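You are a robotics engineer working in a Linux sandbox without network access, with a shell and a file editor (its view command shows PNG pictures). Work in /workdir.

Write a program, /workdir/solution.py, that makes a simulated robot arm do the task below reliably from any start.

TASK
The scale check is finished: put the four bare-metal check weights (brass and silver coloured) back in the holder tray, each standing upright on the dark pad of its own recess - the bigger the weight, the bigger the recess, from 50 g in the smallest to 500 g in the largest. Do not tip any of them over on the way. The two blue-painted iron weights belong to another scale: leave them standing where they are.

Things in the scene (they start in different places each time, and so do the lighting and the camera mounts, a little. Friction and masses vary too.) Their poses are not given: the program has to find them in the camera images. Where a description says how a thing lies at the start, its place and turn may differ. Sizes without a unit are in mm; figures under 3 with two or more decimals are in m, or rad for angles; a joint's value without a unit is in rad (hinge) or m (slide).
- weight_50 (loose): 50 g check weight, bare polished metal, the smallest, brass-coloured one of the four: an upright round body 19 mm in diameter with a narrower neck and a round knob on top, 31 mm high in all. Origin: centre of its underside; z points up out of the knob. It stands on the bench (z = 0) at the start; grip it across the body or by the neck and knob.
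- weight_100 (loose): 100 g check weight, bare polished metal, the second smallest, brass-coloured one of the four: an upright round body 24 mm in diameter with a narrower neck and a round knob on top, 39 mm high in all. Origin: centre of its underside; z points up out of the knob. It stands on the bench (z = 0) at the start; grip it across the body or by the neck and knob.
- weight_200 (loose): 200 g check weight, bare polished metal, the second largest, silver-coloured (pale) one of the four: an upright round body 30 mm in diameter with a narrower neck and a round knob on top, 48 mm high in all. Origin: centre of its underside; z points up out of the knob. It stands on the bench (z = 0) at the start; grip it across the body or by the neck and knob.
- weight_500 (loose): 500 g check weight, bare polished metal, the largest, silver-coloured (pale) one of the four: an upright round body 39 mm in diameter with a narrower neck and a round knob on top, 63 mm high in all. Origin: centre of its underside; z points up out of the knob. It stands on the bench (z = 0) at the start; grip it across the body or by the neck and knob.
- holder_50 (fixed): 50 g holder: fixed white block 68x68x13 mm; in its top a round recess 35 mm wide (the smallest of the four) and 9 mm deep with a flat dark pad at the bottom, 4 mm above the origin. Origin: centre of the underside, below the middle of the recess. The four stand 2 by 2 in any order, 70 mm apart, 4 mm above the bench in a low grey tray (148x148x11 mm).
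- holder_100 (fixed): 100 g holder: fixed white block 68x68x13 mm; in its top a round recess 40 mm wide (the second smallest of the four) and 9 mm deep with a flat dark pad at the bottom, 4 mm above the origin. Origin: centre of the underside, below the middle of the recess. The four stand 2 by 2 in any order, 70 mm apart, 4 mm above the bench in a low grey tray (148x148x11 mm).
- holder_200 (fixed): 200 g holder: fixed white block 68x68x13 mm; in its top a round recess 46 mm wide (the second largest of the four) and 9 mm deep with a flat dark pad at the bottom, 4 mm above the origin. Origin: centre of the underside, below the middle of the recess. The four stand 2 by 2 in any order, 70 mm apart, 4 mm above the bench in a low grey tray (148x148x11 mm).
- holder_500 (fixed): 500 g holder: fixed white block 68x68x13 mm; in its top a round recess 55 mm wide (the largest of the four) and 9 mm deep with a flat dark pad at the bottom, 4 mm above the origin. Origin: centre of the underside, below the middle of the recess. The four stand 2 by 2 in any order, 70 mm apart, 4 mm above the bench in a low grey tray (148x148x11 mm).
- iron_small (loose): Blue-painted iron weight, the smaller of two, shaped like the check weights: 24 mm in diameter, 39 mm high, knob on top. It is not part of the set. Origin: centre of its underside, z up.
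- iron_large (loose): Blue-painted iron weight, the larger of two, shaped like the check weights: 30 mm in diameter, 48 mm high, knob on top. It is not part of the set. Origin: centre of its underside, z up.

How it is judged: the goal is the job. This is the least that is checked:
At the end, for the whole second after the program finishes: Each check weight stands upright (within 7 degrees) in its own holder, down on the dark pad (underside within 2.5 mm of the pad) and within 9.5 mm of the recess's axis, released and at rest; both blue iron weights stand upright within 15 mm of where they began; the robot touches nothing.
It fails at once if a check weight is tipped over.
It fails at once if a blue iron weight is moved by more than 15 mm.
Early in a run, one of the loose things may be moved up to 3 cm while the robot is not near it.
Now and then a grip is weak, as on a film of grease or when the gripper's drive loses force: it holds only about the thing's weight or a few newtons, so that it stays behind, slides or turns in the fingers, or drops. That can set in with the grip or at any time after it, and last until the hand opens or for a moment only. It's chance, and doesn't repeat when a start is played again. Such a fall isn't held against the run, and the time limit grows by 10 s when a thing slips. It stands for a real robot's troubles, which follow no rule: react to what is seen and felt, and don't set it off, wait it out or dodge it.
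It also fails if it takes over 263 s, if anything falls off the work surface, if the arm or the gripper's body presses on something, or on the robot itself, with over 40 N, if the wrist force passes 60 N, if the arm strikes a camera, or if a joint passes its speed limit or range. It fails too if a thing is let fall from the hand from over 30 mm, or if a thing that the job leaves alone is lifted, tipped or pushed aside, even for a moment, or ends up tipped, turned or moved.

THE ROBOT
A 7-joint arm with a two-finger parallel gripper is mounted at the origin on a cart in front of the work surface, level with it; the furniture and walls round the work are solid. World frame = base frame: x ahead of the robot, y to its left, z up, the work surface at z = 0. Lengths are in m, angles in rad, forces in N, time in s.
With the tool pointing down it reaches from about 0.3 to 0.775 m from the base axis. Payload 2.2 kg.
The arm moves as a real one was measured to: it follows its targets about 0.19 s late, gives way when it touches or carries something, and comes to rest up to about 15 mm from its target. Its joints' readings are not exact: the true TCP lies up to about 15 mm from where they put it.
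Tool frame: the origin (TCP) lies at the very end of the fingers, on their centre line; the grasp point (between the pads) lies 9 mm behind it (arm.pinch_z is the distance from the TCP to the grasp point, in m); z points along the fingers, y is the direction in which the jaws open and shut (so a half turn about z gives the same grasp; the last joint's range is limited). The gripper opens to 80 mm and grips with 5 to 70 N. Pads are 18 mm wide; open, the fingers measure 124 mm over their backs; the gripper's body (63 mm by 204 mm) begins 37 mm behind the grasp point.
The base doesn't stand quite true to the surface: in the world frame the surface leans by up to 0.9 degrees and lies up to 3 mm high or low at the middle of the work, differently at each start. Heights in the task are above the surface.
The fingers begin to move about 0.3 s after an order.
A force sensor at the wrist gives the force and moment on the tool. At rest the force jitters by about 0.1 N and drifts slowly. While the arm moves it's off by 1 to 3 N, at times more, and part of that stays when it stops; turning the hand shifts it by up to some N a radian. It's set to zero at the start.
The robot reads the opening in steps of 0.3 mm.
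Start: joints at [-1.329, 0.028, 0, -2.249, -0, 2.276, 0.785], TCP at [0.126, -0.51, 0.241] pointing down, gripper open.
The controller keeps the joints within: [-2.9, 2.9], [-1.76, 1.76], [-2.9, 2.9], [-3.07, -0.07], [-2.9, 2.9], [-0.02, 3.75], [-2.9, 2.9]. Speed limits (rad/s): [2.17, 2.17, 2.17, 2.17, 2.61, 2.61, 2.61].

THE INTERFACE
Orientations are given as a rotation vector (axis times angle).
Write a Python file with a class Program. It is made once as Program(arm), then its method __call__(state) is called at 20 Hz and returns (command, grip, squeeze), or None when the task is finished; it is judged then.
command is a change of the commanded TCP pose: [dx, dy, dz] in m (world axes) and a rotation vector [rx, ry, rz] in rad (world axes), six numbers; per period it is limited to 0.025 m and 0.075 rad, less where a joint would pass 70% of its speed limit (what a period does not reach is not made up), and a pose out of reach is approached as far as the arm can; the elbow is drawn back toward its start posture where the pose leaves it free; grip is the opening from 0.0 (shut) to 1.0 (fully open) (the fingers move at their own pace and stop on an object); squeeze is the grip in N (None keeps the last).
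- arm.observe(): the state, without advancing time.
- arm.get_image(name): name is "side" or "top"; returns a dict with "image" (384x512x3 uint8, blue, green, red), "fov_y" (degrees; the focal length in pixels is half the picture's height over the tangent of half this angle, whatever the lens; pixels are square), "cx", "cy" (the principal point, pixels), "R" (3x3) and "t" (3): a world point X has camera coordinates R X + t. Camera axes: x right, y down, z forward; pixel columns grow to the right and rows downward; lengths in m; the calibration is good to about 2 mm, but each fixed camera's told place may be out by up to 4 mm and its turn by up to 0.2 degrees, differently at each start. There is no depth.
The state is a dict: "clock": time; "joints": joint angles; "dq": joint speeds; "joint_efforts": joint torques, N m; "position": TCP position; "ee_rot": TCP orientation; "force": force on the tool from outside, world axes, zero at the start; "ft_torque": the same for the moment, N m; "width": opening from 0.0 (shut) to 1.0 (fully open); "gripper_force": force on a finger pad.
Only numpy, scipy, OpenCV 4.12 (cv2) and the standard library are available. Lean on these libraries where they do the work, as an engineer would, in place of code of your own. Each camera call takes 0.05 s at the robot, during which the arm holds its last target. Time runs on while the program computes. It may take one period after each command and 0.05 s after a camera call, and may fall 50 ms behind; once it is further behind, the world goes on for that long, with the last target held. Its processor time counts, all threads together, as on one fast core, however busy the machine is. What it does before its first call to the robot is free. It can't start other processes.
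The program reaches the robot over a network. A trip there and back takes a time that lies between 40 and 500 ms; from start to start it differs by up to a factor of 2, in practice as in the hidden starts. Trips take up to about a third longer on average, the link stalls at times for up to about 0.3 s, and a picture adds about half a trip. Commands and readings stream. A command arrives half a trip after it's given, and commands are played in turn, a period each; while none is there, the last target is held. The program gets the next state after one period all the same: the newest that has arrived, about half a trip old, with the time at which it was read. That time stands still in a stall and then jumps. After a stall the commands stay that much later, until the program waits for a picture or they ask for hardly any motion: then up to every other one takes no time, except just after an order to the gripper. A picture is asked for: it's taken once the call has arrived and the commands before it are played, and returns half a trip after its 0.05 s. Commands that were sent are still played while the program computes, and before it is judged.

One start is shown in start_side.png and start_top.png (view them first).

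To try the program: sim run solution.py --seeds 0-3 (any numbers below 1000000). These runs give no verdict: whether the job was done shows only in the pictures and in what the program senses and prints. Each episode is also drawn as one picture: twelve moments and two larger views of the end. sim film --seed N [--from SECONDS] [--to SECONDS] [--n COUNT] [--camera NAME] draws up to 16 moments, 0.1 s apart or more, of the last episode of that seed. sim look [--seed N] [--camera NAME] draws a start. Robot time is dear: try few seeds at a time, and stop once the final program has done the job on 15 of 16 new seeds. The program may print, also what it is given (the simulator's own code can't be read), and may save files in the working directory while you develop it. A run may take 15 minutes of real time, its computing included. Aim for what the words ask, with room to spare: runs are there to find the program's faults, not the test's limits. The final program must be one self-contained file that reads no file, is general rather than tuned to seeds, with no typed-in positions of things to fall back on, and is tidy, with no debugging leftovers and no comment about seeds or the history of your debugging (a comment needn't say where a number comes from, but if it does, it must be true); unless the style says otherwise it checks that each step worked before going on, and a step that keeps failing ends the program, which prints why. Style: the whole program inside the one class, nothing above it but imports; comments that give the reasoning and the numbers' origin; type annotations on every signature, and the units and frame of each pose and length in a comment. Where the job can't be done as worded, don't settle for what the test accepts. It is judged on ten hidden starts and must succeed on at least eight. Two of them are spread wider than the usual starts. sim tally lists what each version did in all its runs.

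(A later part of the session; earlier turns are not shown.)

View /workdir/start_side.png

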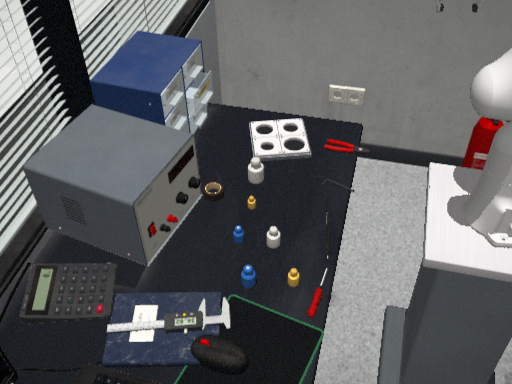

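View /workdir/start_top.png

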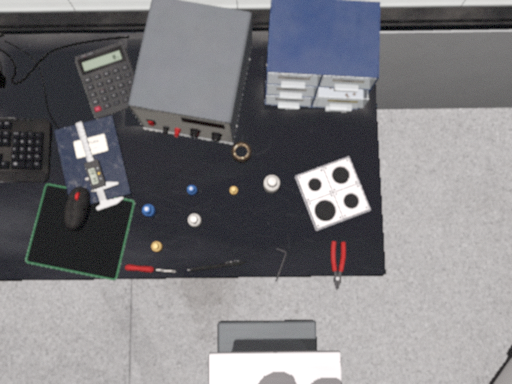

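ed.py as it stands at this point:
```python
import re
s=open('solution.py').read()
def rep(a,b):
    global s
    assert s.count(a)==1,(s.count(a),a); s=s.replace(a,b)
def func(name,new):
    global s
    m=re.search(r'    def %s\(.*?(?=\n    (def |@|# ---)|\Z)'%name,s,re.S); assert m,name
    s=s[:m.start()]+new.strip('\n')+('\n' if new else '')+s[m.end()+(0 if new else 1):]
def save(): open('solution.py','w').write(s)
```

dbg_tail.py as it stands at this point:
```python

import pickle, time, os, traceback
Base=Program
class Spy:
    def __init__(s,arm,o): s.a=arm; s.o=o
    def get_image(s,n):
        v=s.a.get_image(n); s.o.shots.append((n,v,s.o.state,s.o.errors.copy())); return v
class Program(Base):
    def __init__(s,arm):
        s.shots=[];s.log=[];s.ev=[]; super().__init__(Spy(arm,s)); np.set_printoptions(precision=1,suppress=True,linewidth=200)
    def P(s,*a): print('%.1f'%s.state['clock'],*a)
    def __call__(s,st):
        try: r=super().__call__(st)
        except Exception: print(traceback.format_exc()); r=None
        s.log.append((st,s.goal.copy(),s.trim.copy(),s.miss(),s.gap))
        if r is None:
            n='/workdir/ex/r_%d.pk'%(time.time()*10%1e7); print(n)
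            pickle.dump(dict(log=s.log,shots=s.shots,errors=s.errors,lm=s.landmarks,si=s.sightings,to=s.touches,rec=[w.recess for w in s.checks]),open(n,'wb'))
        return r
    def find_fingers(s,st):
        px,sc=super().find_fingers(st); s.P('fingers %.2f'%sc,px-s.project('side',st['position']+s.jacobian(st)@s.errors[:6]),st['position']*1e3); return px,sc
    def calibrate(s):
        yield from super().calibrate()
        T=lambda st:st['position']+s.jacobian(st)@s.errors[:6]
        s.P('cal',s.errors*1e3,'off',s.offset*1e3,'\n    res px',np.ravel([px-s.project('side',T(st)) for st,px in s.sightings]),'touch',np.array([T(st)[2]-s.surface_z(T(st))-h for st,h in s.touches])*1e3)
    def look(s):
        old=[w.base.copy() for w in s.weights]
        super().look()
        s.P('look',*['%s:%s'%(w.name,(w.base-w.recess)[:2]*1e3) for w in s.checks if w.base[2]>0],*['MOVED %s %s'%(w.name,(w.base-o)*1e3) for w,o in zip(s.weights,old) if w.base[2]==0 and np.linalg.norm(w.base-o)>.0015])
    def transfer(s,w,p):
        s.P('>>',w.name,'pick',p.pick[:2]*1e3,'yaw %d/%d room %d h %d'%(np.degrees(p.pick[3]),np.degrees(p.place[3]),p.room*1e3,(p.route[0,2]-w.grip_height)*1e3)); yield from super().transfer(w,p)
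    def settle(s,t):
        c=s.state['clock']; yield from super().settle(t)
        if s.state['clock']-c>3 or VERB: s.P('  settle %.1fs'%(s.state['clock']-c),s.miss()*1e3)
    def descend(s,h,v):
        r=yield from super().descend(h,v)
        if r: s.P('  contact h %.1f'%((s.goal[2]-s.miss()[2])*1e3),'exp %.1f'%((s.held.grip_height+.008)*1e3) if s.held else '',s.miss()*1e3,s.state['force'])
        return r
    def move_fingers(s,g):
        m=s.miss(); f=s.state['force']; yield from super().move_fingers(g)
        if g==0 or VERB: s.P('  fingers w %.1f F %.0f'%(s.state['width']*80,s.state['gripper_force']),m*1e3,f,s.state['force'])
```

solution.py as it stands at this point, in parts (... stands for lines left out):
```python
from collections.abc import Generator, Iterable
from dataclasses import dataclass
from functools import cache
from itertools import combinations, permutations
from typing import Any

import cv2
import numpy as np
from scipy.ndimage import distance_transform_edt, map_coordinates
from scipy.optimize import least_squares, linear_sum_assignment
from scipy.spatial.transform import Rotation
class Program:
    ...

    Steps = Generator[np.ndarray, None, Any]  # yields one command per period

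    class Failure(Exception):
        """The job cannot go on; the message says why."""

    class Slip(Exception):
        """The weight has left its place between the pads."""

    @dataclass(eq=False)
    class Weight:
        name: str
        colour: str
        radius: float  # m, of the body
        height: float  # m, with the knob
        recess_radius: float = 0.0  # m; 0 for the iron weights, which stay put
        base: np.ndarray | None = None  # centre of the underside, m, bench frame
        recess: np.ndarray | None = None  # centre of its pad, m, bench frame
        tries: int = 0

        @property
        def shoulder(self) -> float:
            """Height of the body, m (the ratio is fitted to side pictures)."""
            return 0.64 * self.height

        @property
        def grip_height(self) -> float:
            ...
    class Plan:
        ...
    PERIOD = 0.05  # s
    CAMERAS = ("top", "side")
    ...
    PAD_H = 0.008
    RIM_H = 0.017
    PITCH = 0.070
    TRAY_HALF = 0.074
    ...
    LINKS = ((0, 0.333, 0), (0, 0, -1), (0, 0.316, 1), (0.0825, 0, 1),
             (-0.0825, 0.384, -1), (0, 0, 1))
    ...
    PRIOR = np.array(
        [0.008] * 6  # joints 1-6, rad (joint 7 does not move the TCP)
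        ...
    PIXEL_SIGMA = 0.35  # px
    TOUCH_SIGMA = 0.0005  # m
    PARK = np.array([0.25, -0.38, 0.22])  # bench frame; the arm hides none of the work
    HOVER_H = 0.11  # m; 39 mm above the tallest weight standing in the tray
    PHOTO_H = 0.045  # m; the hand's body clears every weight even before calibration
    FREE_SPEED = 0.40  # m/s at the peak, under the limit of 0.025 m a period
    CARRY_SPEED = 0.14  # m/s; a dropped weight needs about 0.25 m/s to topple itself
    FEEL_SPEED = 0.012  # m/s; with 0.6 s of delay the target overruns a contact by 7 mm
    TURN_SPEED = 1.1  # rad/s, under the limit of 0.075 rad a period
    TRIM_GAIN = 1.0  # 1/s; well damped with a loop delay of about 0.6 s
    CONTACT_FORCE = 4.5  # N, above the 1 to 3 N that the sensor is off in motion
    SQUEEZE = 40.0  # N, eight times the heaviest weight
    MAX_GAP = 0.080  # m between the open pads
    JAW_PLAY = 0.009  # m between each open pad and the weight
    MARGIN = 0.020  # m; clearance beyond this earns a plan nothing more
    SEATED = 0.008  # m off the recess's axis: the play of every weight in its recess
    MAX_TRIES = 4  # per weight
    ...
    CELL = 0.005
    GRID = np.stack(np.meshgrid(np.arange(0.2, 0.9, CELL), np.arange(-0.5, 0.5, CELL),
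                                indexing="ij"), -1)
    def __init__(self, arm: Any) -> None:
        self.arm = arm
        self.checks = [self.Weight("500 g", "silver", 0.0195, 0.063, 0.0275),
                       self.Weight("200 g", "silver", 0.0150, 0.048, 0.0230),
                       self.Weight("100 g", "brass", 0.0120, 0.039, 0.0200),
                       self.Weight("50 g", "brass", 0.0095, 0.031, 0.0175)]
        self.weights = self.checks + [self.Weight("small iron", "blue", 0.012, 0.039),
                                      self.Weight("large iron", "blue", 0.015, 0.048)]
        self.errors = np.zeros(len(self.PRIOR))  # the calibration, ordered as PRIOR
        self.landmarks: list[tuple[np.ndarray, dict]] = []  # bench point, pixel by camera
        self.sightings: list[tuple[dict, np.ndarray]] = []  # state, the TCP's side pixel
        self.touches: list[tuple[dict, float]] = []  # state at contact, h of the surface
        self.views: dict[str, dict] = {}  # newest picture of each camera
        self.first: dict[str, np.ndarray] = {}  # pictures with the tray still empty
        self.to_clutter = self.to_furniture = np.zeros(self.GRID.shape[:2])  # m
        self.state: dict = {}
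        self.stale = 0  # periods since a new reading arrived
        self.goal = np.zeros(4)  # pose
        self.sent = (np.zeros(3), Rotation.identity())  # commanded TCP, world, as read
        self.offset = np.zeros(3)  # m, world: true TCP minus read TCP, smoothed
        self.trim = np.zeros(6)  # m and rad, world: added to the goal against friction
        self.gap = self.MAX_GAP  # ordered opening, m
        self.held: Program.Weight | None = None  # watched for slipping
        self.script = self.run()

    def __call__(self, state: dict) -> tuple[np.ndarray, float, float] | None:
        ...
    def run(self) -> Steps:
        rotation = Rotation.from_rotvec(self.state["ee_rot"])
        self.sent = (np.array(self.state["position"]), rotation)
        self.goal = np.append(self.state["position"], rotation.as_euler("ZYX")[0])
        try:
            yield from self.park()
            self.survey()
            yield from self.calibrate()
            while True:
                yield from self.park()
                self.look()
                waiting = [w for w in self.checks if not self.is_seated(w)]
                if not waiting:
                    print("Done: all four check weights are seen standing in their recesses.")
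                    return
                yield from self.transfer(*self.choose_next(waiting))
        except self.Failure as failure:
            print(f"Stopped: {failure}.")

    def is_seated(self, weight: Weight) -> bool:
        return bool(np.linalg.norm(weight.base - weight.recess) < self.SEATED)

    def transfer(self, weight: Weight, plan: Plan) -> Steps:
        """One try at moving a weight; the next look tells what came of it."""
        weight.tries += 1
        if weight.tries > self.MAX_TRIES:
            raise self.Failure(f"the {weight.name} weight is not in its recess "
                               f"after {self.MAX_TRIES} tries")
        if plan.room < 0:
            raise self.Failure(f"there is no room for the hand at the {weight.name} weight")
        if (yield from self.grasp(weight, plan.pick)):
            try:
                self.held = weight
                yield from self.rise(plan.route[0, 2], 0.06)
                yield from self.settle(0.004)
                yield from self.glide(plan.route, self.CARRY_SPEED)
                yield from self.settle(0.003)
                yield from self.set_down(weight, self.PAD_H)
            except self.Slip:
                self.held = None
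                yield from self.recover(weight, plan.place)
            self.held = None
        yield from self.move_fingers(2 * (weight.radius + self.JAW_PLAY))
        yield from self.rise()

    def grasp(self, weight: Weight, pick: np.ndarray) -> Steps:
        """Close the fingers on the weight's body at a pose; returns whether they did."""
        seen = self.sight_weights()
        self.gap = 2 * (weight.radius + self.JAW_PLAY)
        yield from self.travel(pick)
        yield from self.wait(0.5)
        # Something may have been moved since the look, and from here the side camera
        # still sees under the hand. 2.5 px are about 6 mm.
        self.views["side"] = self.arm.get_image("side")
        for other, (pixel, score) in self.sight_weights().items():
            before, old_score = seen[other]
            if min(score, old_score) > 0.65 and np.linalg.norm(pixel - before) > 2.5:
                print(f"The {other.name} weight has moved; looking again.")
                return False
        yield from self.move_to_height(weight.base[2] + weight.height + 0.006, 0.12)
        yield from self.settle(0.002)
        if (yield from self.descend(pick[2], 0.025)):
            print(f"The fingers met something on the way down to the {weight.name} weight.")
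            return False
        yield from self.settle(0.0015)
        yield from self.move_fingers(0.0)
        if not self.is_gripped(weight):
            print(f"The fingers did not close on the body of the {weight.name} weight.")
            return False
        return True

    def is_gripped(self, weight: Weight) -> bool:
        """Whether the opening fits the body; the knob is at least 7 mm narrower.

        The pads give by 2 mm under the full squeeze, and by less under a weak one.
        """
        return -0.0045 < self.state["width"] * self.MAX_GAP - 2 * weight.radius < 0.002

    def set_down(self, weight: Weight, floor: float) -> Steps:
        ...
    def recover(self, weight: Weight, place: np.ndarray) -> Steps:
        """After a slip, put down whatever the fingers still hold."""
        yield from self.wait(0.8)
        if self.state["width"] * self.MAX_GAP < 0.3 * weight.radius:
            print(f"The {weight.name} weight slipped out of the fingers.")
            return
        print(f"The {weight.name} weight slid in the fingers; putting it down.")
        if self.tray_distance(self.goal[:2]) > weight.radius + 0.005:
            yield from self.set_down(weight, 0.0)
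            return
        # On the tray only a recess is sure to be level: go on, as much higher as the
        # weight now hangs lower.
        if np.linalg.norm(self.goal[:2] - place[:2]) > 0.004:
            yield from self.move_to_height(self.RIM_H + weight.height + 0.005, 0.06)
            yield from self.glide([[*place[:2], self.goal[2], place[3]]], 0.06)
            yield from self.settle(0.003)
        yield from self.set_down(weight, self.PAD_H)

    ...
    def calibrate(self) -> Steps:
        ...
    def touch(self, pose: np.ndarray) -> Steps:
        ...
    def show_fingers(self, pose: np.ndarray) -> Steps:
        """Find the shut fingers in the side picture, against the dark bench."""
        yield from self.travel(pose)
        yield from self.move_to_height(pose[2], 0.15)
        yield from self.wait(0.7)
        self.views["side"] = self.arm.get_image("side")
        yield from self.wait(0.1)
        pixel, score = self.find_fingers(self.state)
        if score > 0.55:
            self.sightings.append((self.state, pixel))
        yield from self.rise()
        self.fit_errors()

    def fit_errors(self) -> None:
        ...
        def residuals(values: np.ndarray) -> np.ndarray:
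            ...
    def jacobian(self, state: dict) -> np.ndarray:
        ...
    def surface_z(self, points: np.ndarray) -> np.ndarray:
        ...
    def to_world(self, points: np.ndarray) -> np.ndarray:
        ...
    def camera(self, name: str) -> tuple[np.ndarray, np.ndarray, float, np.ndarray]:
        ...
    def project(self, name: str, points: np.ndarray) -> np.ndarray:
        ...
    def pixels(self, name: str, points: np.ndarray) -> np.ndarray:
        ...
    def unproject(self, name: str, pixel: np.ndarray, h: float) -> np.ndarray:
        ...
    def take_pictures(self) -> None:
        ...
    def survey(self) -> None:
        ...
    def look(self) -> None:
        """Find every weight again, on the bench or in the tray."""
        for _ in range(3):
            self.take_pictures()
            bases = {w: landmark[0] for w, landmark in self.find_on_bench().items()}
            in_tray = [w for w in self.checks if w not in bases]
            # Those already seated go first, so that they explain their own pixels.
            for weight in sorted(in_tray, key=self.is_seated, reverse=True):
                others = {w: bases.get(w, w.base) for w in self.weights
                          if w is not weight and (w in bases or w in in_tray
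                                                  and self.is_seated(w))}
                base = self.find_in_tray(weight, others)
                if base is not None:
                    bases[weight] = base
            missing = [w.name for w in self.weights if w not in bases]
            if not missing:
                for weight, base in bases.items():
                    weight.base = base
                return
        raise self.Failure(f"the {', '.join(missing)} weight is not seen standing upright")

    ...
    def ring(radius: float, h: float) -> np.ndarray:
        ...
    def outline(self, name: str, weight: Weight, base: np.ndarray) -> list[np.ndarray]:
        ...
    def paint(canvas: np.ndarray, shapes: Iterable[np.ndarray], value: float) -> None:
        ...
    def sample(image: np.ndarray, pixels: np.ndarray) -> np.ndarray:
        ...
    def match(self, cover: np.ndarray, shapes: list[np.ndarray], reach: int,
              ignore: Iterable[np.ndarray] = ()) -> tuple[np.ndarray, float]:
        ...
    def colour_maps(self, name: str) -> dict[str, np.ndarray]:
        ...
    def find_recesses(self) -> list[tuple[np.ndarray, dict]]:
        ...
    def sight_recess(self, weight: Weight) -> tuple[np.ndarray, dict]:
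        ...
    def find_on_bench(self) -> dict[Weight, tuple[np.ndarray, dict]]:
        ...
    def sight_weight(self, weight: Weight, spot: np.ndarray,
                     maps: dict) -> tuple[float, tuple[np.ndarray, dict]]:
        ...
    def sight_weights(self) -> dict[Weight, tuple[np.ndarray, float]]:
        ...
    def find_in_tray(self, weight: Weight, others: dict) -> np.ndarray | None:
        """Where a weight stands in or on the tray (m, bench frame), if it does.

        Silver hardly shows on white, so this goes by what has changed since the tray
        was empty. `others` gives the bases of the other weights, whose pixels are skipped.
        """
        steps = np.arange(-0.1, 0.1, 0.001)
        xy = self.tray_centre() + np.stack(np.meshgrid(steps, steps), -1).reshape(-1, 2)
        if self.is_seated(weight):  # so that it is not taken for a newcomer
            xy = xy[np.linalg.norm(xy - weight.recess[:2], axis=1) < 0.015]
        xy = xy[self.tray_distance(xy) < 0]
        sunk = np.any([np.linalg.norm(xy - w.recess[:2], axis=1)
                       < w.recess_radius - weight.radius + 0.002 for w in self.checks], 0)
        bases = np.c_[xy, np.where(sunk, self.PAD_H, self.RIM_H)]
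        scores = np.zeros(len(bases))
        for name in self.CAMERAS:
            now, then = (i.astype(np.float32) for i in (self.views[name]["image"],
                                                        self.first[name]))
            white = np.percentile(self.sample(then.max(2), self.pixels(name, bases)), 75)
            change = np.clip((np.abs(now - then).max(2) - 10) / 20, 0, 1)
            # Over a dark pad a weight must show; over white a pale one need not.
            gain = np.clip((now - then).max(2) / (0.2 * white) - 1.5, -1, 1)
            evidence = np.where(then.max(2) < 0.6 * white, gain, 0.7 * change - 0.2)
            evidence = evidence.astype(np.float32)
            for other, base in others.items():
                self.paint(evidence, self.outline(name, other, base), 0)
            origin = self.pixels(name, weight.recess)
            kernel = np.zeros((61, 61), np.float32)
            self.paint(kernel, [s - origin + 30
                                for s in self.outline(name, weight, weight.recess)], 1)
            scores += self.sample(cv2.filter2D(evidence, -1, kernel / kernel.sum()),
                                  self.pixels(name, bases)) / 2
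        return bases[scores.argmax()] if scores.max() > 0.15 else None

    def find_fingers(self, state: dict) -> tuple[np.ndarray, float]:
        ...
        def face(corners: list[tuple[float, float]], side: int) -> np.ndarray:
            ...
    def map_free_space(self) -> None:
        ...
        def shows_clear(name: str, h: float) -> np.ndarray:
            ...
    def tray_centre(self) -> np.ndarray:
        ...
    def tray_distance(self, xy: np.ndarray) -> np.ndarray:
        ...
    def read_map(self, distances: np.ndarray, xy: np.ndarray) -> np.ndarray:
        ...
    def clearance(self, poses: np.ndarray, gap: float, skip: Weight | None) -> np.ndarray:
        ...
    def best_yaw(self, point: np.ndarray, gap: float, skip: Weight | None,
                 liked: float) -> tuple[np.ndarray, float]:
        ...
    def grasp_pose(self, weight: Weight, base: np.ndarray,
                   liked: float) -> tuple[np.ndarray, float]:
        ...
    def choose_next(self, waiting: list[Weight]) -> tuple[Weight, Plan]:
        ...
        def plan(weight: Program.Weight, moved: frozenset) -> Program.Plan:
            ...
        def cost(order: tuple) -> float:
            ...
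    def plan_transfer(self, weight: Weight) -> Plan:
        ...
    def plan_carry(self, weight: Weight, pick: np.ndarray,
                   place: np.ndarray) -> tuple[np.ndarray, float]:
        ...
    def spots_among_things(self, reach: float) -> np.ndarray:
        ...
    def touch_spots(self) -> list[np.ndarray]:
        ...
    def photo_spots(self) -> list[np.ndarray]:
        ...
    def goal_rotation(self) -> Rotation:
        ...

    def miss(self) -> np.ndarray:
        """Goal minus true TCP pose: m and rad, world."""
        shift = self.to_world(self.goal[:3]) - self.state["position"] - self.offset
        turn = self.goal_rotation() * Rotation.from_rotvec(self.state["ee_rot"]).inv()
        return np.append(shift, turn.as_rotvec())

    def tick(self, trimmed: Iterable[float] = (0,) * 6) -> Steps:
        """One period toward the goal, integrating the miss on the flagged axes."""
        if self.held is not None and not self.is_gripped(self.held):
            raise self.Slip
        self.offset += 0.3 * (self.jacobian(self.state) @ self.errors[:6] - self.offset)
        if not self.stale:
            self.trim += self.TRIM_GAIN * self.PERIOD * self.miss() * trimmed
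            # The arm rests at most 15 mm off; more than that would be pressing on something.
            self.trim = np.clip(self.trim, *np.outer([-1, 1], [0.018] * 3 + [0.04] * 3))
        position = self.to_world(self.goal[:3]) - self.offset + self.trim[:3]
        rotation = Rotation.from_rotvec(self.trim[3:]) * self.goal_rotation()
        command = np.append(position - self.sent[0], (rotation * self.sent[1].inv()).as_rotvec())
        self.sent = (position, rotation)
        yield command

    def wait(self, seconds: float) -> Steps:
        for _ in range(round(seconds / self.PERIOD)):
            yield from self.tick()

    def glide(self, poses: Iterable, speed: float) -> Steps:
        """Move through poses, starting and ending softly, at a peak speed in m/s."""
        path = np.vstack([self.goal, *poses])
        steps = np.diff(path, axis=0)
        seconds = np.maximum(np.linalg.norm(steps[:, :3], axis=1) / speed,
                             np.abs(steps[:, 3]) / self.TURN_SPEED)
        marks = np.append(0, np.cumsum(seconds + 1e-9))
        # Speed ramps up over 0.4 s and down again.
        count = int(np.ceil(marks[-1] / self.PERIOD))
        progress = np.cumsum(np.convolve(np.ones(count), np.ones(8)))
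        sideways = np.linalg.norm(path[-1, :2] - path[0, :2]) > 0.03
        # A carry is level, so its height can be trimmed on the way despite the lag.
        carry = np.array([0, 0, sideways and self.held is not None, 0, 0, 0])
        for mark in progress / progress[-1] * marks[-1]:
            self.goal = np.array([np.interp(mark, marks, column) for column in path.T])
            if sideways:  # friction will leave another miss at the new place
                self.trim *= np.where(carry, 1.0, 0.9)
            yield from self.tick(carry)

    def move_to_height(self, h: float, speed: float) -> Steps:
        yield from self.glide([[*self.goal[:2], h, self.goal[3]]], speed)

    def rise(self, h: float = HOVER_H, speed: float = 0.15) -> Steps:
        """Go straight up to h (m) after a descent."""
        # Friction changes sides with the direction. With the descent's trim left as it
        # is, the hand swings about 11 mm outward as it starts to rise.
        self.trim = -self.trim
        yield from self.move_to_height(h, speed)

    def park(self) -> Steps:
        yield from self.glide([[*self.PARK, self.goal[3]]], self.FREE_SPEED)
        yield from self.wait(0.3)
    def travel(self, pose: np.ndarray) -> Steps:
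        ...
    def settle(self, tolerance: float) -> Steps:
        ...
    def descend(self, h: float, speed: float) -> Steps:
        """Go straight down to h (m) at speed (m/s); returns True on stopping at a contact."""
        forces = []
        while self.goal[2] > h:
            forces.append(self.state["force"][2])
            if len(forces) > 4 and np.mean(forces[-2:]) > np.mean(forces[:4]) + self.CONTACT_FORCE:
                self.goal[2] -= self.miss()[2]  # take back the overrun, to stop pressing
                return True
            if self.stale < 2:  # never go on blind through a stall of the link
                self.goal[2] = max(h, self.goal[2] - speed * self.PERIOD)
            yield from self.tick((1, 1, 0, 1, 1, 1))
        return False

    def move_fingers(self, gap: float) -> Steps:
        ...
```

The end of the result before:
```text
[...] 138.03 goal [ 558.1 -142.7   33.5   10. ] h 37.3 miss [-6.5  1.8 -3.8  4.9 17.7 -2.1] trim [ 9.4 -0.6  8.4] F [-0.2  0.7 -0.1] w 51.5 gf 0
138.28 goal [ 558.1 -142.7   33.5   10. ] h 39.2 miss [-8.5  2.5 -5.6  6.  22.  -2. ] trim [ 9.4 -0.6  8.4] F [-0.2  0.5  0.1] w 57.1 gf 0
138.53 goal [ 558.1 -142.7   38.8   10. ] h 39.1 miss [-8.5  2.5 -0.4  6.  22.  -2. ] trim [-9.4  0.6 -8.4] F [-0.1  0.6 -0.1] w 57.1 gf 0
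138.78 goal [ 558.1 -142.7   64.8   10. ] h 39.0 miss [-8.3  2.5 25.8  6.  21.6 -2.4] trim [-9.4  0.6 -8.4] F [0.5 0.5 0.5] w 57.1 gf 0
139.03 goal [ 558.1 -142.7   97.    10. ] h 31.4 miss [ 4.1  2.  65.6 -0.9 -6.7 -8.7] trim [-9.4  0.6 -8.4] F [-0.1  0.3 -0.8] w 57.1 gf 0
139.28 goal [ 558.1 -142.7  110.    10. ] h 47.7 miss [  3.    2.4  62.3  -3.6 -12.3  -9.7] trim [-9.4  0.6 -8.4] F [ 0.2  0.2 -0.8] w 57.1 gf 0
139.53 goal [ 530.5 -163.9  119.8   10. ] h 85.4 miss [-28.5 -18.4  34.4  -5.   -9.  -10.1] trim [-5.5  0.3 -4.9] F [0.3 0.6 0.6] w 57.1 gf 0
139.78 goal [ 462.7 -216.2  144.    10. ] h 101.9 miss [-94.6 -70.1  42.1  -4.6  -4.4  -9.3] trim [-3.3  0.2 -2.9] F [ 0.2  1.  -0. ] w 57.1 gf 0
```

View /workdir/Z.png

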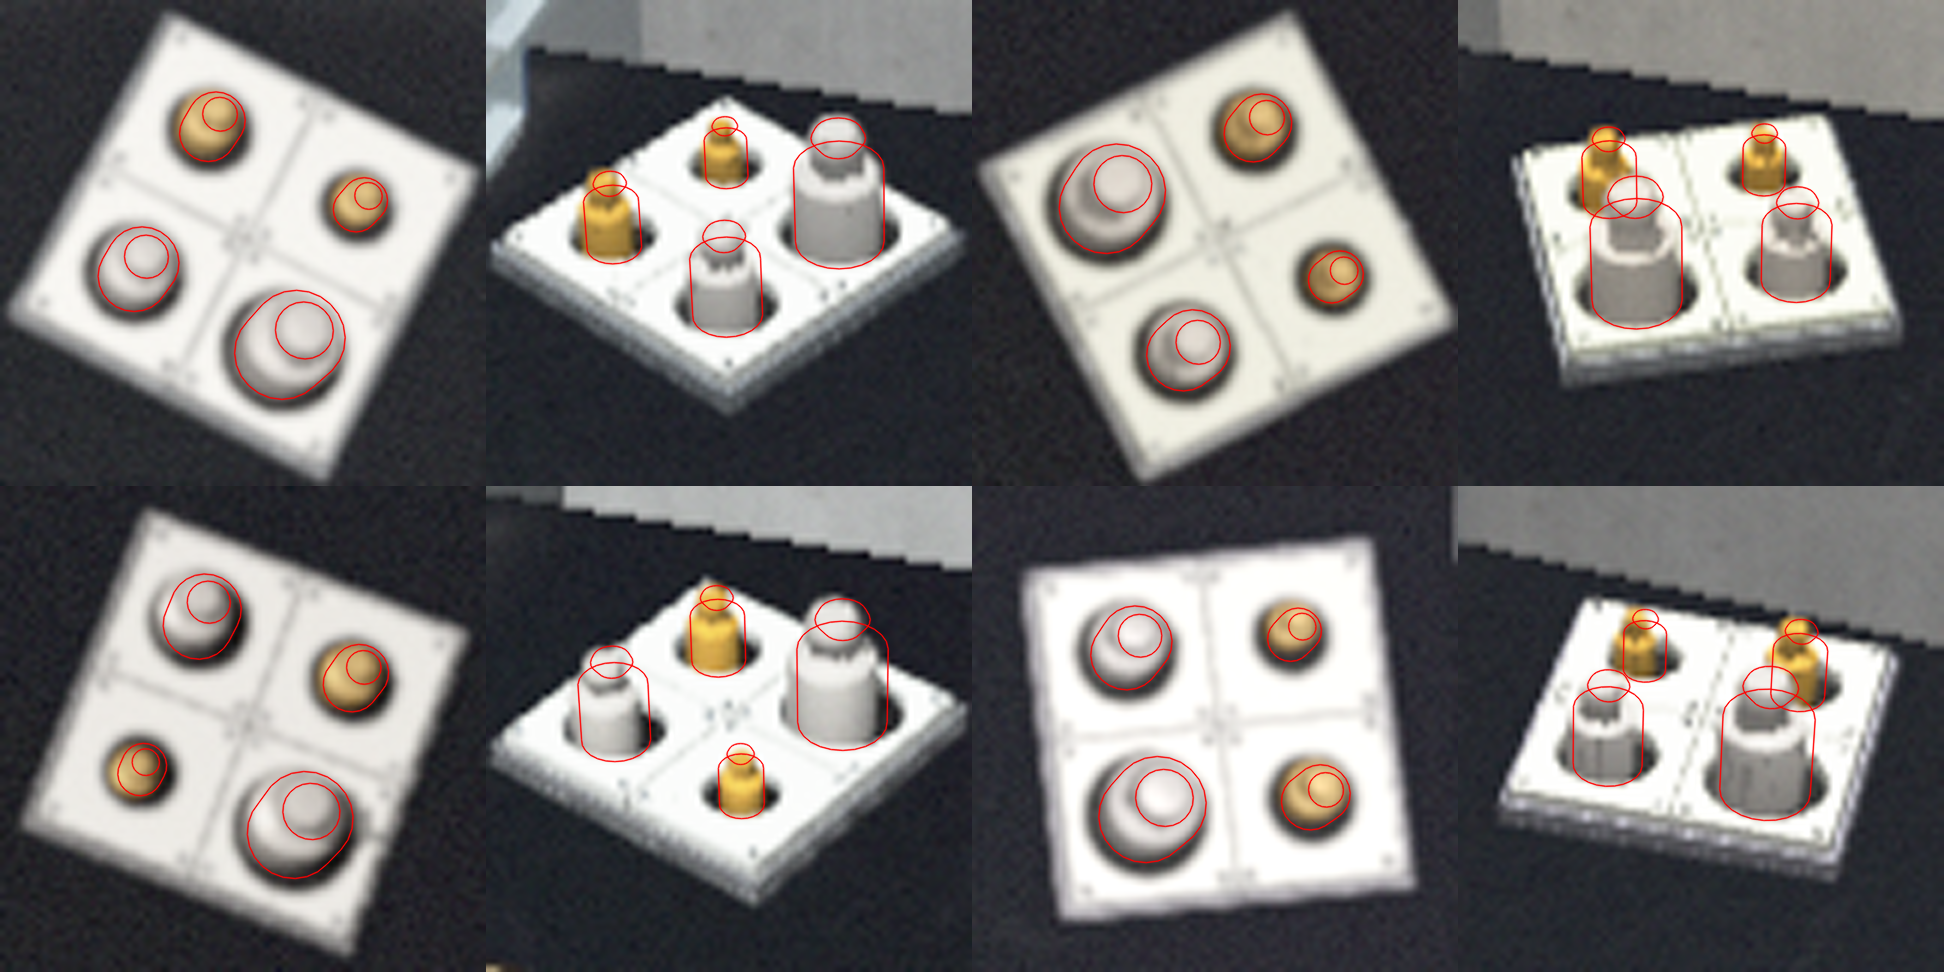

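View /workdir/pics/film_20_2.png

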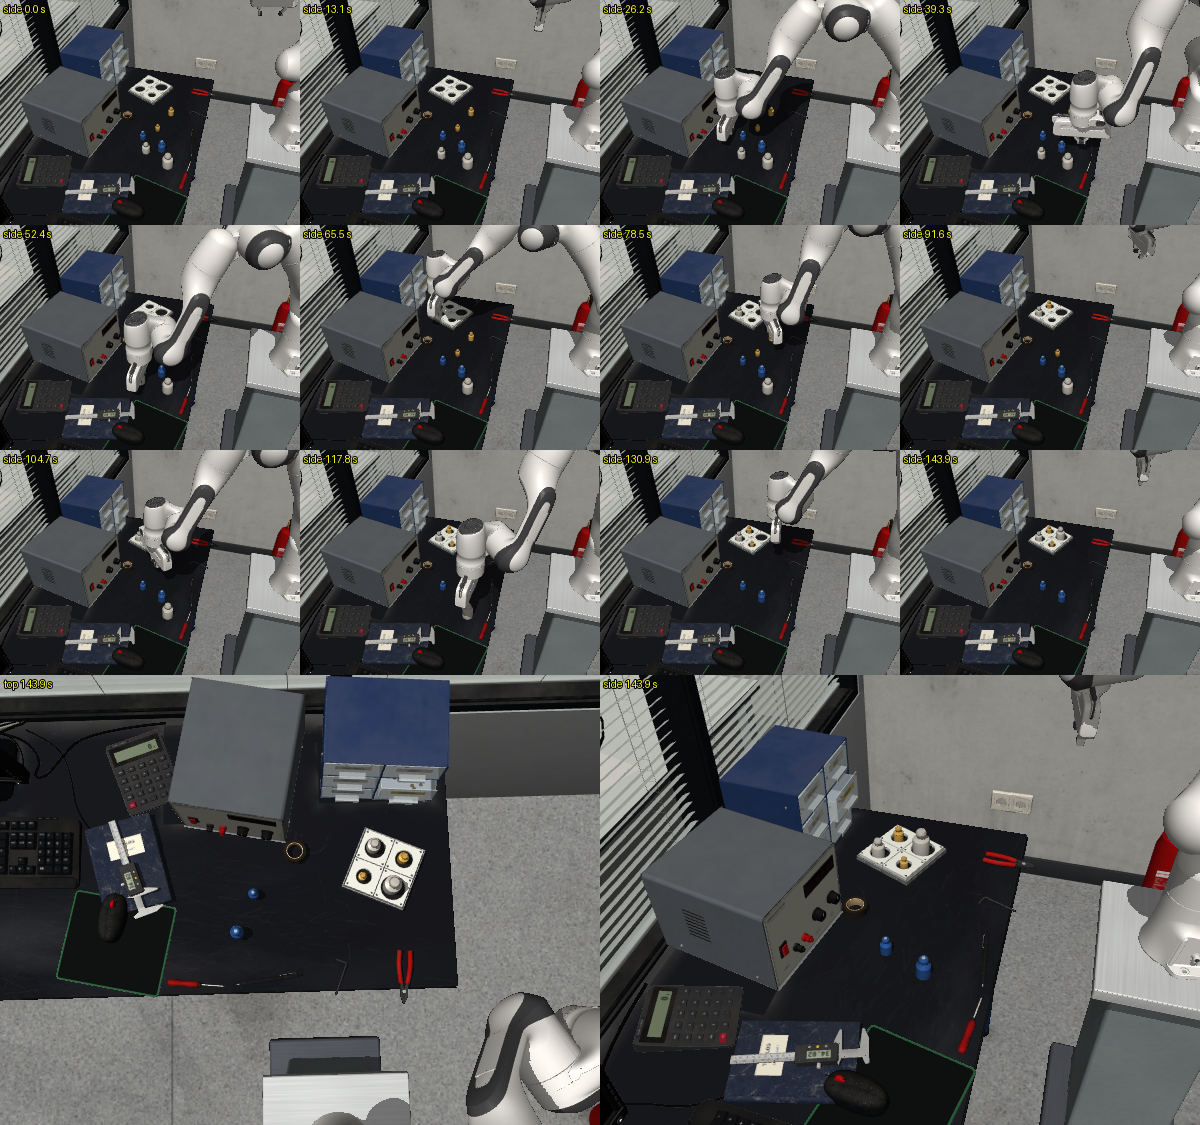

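```bash
cd /workdir; cat > e3.py <<'E'
from ed import *
rep('from collections.abc import Generator','from collections.abc import Callable, Generator')
rep('''        """The weight has left its place between the pads."""''','''        """The grip on the weight is failing."""''')
rep('''        base: np.ndarray | None''','''        mass: float = 0.0  # kg, nominal
        base: np.ndarray | None''')
rep('''        tries: int = 0
''','''        tries: int = 0
        felt_pad: bool = False  # whether it was lowered until it stood on its pad
''')
for a,b in(('0.0275)','0.5'),('0.0230)','0.2'),('0.0200)','0.1'),('0.0175)','0.05')): rep(a,a[:-1]+', '+b+')')
rep('''    CONTACT_FORCE =''','''    # What to add to the target, as measured on this arm: outward from the base (m), up (m)
    # and pitch (rad). Without it the hand swings 12 mm sideways as it starts to rise.
    RISE_FRICTION = np.array([-0.006, 0.004, 0.015])  # while rising; opposite going down
    LOAD_SAG = np.array([0.009, 0.016, -0.02])  # per kg carried
    CONTACT_FORCE =''')
rep('''        self.held: Program.Weight | None = None  # watched for slipping
''','''        self.climb = 0.0  # +1 rising, -1 going down, 0 moving sideways
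        self.load = 0.0  # kg in the hand
        self.lead = np.zeros(3)  # RISE_FRICTION and LOAD_SAG as now applied, smoothed
        self.grip_check: Callable[[], bool] | None = None  # must hold in every period
''')
rep('if not self.is_seated(w)]','if not (self.is_seated(w) and w.felt_pad)]')
func('transfer','''
    def transfer(self, weight: Weight, plan: Plan) -> Steps:
        """One try at moving a weight; the next look tells what came of it."""
        weight.tries += 1
        if weight.tries > self.MAX_TRIES:
            raise self.Failure(f"the {weight.name} weight is not settled in its recess "
                               f"after {self.MAX_TRIES} tries")
        if plan.room < 0:
            raise self.Failure(f"there is no room for the hand at the {weight.name} weight")
        # A weight leaning on the rim can look seated. So one that was not felt to land
        # at the pad's height is lifted and set down once more.
        second_landing = self.is_seated(weight)
        weight.felt_pad = False
        if (yield from self.grasp(weight, plan.pick)):
            self.load, self.grip_check = weight.mass, lambda: self.is_firm(weight)
            try:
                yield from self.move_to_height(plan.route[0, 2], 0.05)
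                yield from self.settle(0.004)
                yield from self.glide(plan.route, self.CARRY_SPEED)
                yield from self.wait(0.3)
                yield from self.move_to_height(self.RIM_H + weight.shoulder + 0.001, 0.05)
                yield from self.settle(0.0025)
                early = yield from self.set_down(weight, self.PAD_H, self.FEEL_SPEED)
                weight.felt_pad = abs(early) < 0.004 or second_landing
            except self.Slip:
                yield from self.recover(weight, plan)
            self.load, self.grip_check = 0.0, None
            yield from self.wait(0.3)  # the surface takes over the load before the fingers open
        yield from self.move_fingers(2 * (weight.radius + self.JAW_PLAY))
        yield from self.rise()
''')
rep('''        yield from self.move_fingers(0.0)
        if not self.is_gripped(weight):
            print(f"The fingers did not close on the body of the {weight.name} weight.")
            return False
        return True
''','''        yield from self.move_fingers(0.0)
        if not self.is_firm(weight):
            print(f"The fingers have no firm hold on the body of the {weight.name} weight.")
            return False
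        return True
''')
rep('''    def is_gripped(self''','''    def is_firm(self, weight: Weight) -> bool:
        """Whether the pads press on the weight's body with most of the ordered force."""
        return self.holds_body(weight) and self.state["gripper_force"] > 0.6 * self.SQUEEZE

    def holds_body(self''')
func('set_down','''
    def set_down(self, weight: Weight, floor: float, speed: float) -> Steps:
        """Lower the weight onto h = floor (m); returns how much early (m) it landed."""
        standing = floor + weight.grip_height
        # A weak grip lets the fingers slide on down, so feel well past that height.
        if not (yield from self.descend(standing - 0.045, speed)):
            raise self.Failure(f"the {weight.name} weight met no surface to stand on")
        return self.goal[2] - standing
''')
func('recover','''
    def recover(self, weight: Weight, plan: Plan) -> Steps:
        """The grip is failing: stand the weight on the nearest safe place on the route."""
        print(f"The grip on the {weight.name} weight is failing.")
        # Once the weight has gone, the shut fingers must not come down on its knob.
        self.grip_check = lambda: self.state["width"] * self.MAX_GAP > 0.4 * weight.radius
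        here = np.linalg.norm(plan.route[:, :2] - self.goal[:2], axis=1).argmin()
        ahead = plan.route[here:].copy()
        ahead[:, 2] = weight.grip_height
        beside = [np.linalg.norm(ahead[:, :2] - w.base[:2], axis=1) - w.radius - weight.radius
                  for w in self.weights if w is not weight]
        safe = ((self.read_map(self.to_clutter, ahead[:, :2]) > weight.radius + 0.008)
                & (self.clearance(ahead, 2 * (weight.radius + self.JAW_PLAY), weight) > 0.008)
                & (np.min(beside, 0) > 0.02))
        if here == 0:  # still over the place it stood on
            stop, floor = 0, weight.base[2]
        elif safe.any():
            stop, floor = safe.argmax(), 0.0
        else:
            stop, floor = len(ahead) - 1, self.PAD_H
        try:
            yield from self.wait(0.4)
            if stop > 0:
                ahead[:, 2] = self.goal[2]
                if not self.holds_body(weight):  # it hangs lower now, by its knob
                    ahead[:, 2] += weight.height - weight.shoulder
                    yield from self.move_to_height(ahead[0, 2], 0.05)
                yield from self.glide(ahead[1:stop + 1], self.CARRY_SPEED)
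            if floor > 0:
                yield from self.settle(0.004)
            yield from self.set_down(weight, floor, 2 * self.FEEL_SPEED)
        except self.Slip:
            print(f"The {weight.name} weight has slipped out of the fingers.")
''')
func('tick','''
    def tick(self, trimmed: Iterable[float] = (0,) * 6) -> Steps:
        """One period toward the goal, integrating the miss on the flagged axes."""
        if self.grip_check is not None and not self.grip_check():
            raise self.Slip
        self.offset += 0.3 * (self.jacobian(self.state) @ self.errors[:6] - self.offset)
        self.lead += 0.3 * (self.climb * self.RISE_FRICTION + self.load * self.LOAD_SAG
                            - self.lead)
        if not self.stale:
            self.trim += self.TRIM_GAIN * self.PERIOD * self.miss() * trimmed
            # The arm rests at most 15 mm off; more than that would be pressing on something.
            self.trim = np.clip(self.trim, *np.outer([-1, 1], [0.018] * 3 + [0.04] * 3))
        x, y = self.goal[:2] / np.linalg.norm(self.goal[:2])
        out, up, pitch = self.lead
        extra = self.trim + (out * x, out * y, up, -pitch * y, pitch * x, 0)
        position = self.to_world(self.goal[:3]) - self.offset + extra[:3]
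        rotation = Rotation.from_rotvec(extra[3:]) * self.goal_rotation()
        command = np.append(position - self.sent[0], (rotation * self.sent[1].inv()).as_rotvec())
        self.sent = (position, rotation)
        yield command
''')
func('glide','''
    def glide(self, poses: Iterable, speed: float) -> Steps:
        """Move through poses, starting and ending softly, at a peak speed in m/s."""
        corners = np.vstack([self.goal, *poses])
        path = np.vstack([np.linspace(a, b, 8) for a, b in zip(corners, corners[1:])])
        steps = np.diff(path, axis=0)
        # The controller drops what it cannot reach in a period, so the hand's turn, that
        # of joint 1 and that of joint 7, which makes up the difference, are all limited.
        swing = np.diff(np.arctan2(path[:, 1], path[:, 0]))
        turns = np.abs([steps[:, 3], swing, steps[:, 3] - swing]).max(0)
        seconds = np.maximum(np.linalg.norm(steps[:, :3], axis=1) / speed,
                             turns / self.TURN_SPEED)
        marks = np.append(0, np.cumsum(seconds + 1e-9))
        # Speed ramps up over 0.4 s and down again.
        count = int(np.ceil(marks[-1] / self.PERIOD))
        progress = np.cumsum(np.convolve(np.ones(count), np.ones(8)))
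        sideways = np.linalg.norm(path[-1, :2] - path[0, :2]) > 0.02
        if sideways:
            self.climb = 0.0
        # A carry is level, so its height can be trimmed on the way despite the lag.
        carry = np.array([0, 0, sideways and self.load > 0, 0, 0, 0])
        for mark in progress / progress[-1] * marks[-1]:
            self.goal = np.array([np.interp(mark, marks, column) for column in path.T])
            if sideways:  # friction will leave another miss at the new place
                self.trim *= np.where(carry, 1.0, 0.9)
            yield from self.tick(carry)
''')
func('move_to_height','''
    def move_to_height(self, h: float, speed: float) -> Steps:
        """Go straight up or down to h (m) at speed (m/s)."""
        self.climb = np.sign(h - self.goal[2])
        yield from self.glide([[*self.goal[:2], h, self.goal[3]]], speed)
''')
func('rise','''
    def rise(self) -> Steps:
        yield from self.move_to_height(self.HOVER_H, 0.15)
''')
rep('''        forces = []
''','''        self.climb = -1.0
        forces = []
''')
rep('''        if self.is_seated(weight):  # so that it is not taken for a newcomer
            xy = xy[np.linalg.norm(xy - weight.recess[:2], axis=1) < 0.015]
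        xy = xy[self.tray_distance(xy) < 0]
''','''        xy = xy[self.tray_distance(xy) < 0]
        tray = np.c_[xy, np.full(len(xy), self.RIM_H)]
        if weight.felt_pad:  # so that it is not confused with a newcomer
            xy = xy[np.linalg.norm(xy - weight.recess[:2], axis=1) < 0.015]
''')
rep('self.pixels(name, bases)), 75)','self.pixels(name, tray)), 75)')
rep('''            change = np.clip((np.abs(now - then).max(2) - 10) / 20, 0, 1)
            # Over a dark pad a weight must show; over white a pale one need not.
            gain = np.clip((now - then).max(2) / (0.2 * white) - 1.5, -1, 1)
            evidence = np.where(then.max(2) < 0.6 * white, gain, 0.7 * change - 0.2)
''','''            # Over a dark pad a weight must show brighter; over white a pale one need not
            # show at all. Noise alone changes a pixel by up to about 12 grey levels.
            brighter = np.clip(((now - then).max(2) - 12) / 25, 0, 1)
            changed = np.clip((np.abs(now - then).max(2) - 12) / 25, 0, 1)
            evidence = np.where(then.max(2) < 0.4 * white, 2 * brighter - 1, changed - 0.2)
''')
rep('''            for weight in sorted(in_tray, key=self.is_seated, reverse=True):
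                others = {w: bases.get(w, w.base) for w in self.weights
                          if w is not weight and (w in bases or w in in_tray
                                                  and self.is_seated(w))}
                base = self.find_in_tray(weight, others)
''','''            for weight in sorted(in_tray, key=lambda w: not w.felt_pad):
                base = self.find_in_tray(weight, bases)
''')
rep('# Those already seated go first','# Those known to be seated go first')
rep('''            origin = self.pixels(name, weight.recess)
            kernel = np.zeros((61, 61), np.float32)
            self.paint(kernel, [s - origin + 30
                                for s in self.outline(name, weight, weight.recess)], 1)
''','''            origin = self.pixels(name, weight.recess) - 30
            kernel = np.zeros((61 * 4, 61 * 4), np.float32)
            self.paint(kernel, [(s - origin + 0.5) * 4 - 0.5
                                for s in self.outline(name, weight, weight.recess)], 1)
            kernel = cv2.resize(kernel, (61, 61), interpolation=cv2.INTER_AREA)
''')
rep('score > 0.55','score > 0.45')
save()
s=open('dbg_tail.py').read()
s=s.replace("'exp %.1f'%((s.held.grip_height+.008)*1e3) if s.held else '',","")
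s+='''    def set_down(s,w,f,v):
        r=yield from super().set_down(w,f,v); s.P('  landed early by %.1f'%(r*1e3)); return r
'''
open('dbg_tail.py','w').write(s)
E
python3 e3.py; cat > rl.py <<'E'
# replay the looks of recorded runs
import pickle,sys,numpy as np,cv2
from solution import Program
np.set_printoptions(precision=1,suppress=True,linewidth=200)
L=[]
for f in sys.argv[1:]:
    d=pickle.load(open(f,'rb'));S=d['shots']
    pairs=[{'top':S[i][1],'side':S[i+1][1]} for i in range(len(S)-1) if S[i][0]=='top']
    class A:
        def get_image(s,n): return s.v[n]
    a=A();p=Program(a);a.v=pairs[1];p.errors=d['errors'];p.survey();p.errors=d['errors']
    for w,r in zip(p.checks,d['rec']): w.recess=r
    for v in pairs[2:]:
        a.v=v
        mx=[];o=Program.find_in_tray
        p.look(); print(*['%s:%s'%(w.name,(w.base-w.recess)*1e3) for w in p.checks if w.base[2]>0])
        for w in p.checks: w.felt_pad=p.is_seated(w)
    for n,v,st,e in S:
      for s2,px in d['si']:
        if n=='side' and 0<s2['clock']-st['clock']<1.5:
            u=px.round()-[20,20];I=cv2.resize(cv2.getRectSubPix(v['image'],(41,31),(u+[20,15]).tolist()),None,fx=10,fy=10,interpolation=0)
            p.views['side']=v
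            def m(c,shapes,r,ig=()):
                sh,sc=Program.match(p,c,shapes,r,ig)
                for s in shapes: cv2.polylines(I,[(((s+sh-u+.5)*10-.5)*16).astype('i4')],True,(0,0,255),1,16,4)
                return sh,sc
            p.match=m;p.find_fingers(s2);L.append(I)
L+=[L[0]*0]*(-len(L)%3)
cv2.imwrite('Z.png',np.vstack([np.hstack(L[i:i+3]) for i in range(0,len(L),3)]))
E
python3 rl.py ex/r_2146647.pk ex/r_2147094.pk ex/r_2146730.pk ex/r_2146542.pk
```

View /workdir/Z.png

```text

50 g:[1.3 1.5 0. ]
100 g:[1.7 2.2 0. ] 50 g:[1.3 1.5 0. ]
200 g:[1.7 1.8 0. ] 100 g:[1.7 2.2 0. ] 50 g:[1.3 1.5 0. ]
500 g:[0.4 1.5 0. ] 200 g:[1.7 1.8 0. ] 100 g:[1.7 2.2 0. ] 50 g:[1.3 1.5 0. ]

100 g:[2.2 0.4 0. ]
100 g:[2.2 0.4 0. ] 50 g:[0.4 1.  0. ]
100 g:[2.2 0.4 0. ] 50 g:[0.4 1.  0. ]
200 g:[1.9 1.4 0. ] 100 g:[2.2 0.4 0. ] 50 g:[0.4 1.  0. ]
500 g:[0.6 1.2 0. ] 200 g:[1.9 1.4 0. ] 100 g:[2.2 1.4 0. ] 50 g:[0.4 1.  0. ]


200 g:[1.9 3.7 0. ]
200 g:[1.9 3.7 0. ] 100 g:[1.9 2.3 0. ]
200 g:[1.9 3.7 0. ] 100 g:[1.9 2.3 0. ] 50 g:[-0.7  3.9  0. ]
500 g:[3.9 3.1 0. ] 200 g:[1.9 3.7 0. ] 100 g:[1.9 2.3 0. ] 50 g:[-0.7  3.9  0. ]

50 g:[4.2 1.2 0. ]
200 g:[2.  2.1 0. ] 50 g:[4.2 1.2 0. ]
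200 g:[2.  3.1 0. ] 100 g:[ 3.2 -0.1  0. ] 50 g:[4.2 1.2 0. ]
500 g:[1.6 0.8 0. ] 200 g:[2.  2.1 0. ] 100 g:[3.2 1.9 0. ] 50 g:[4.2 1.2 0. ]
```

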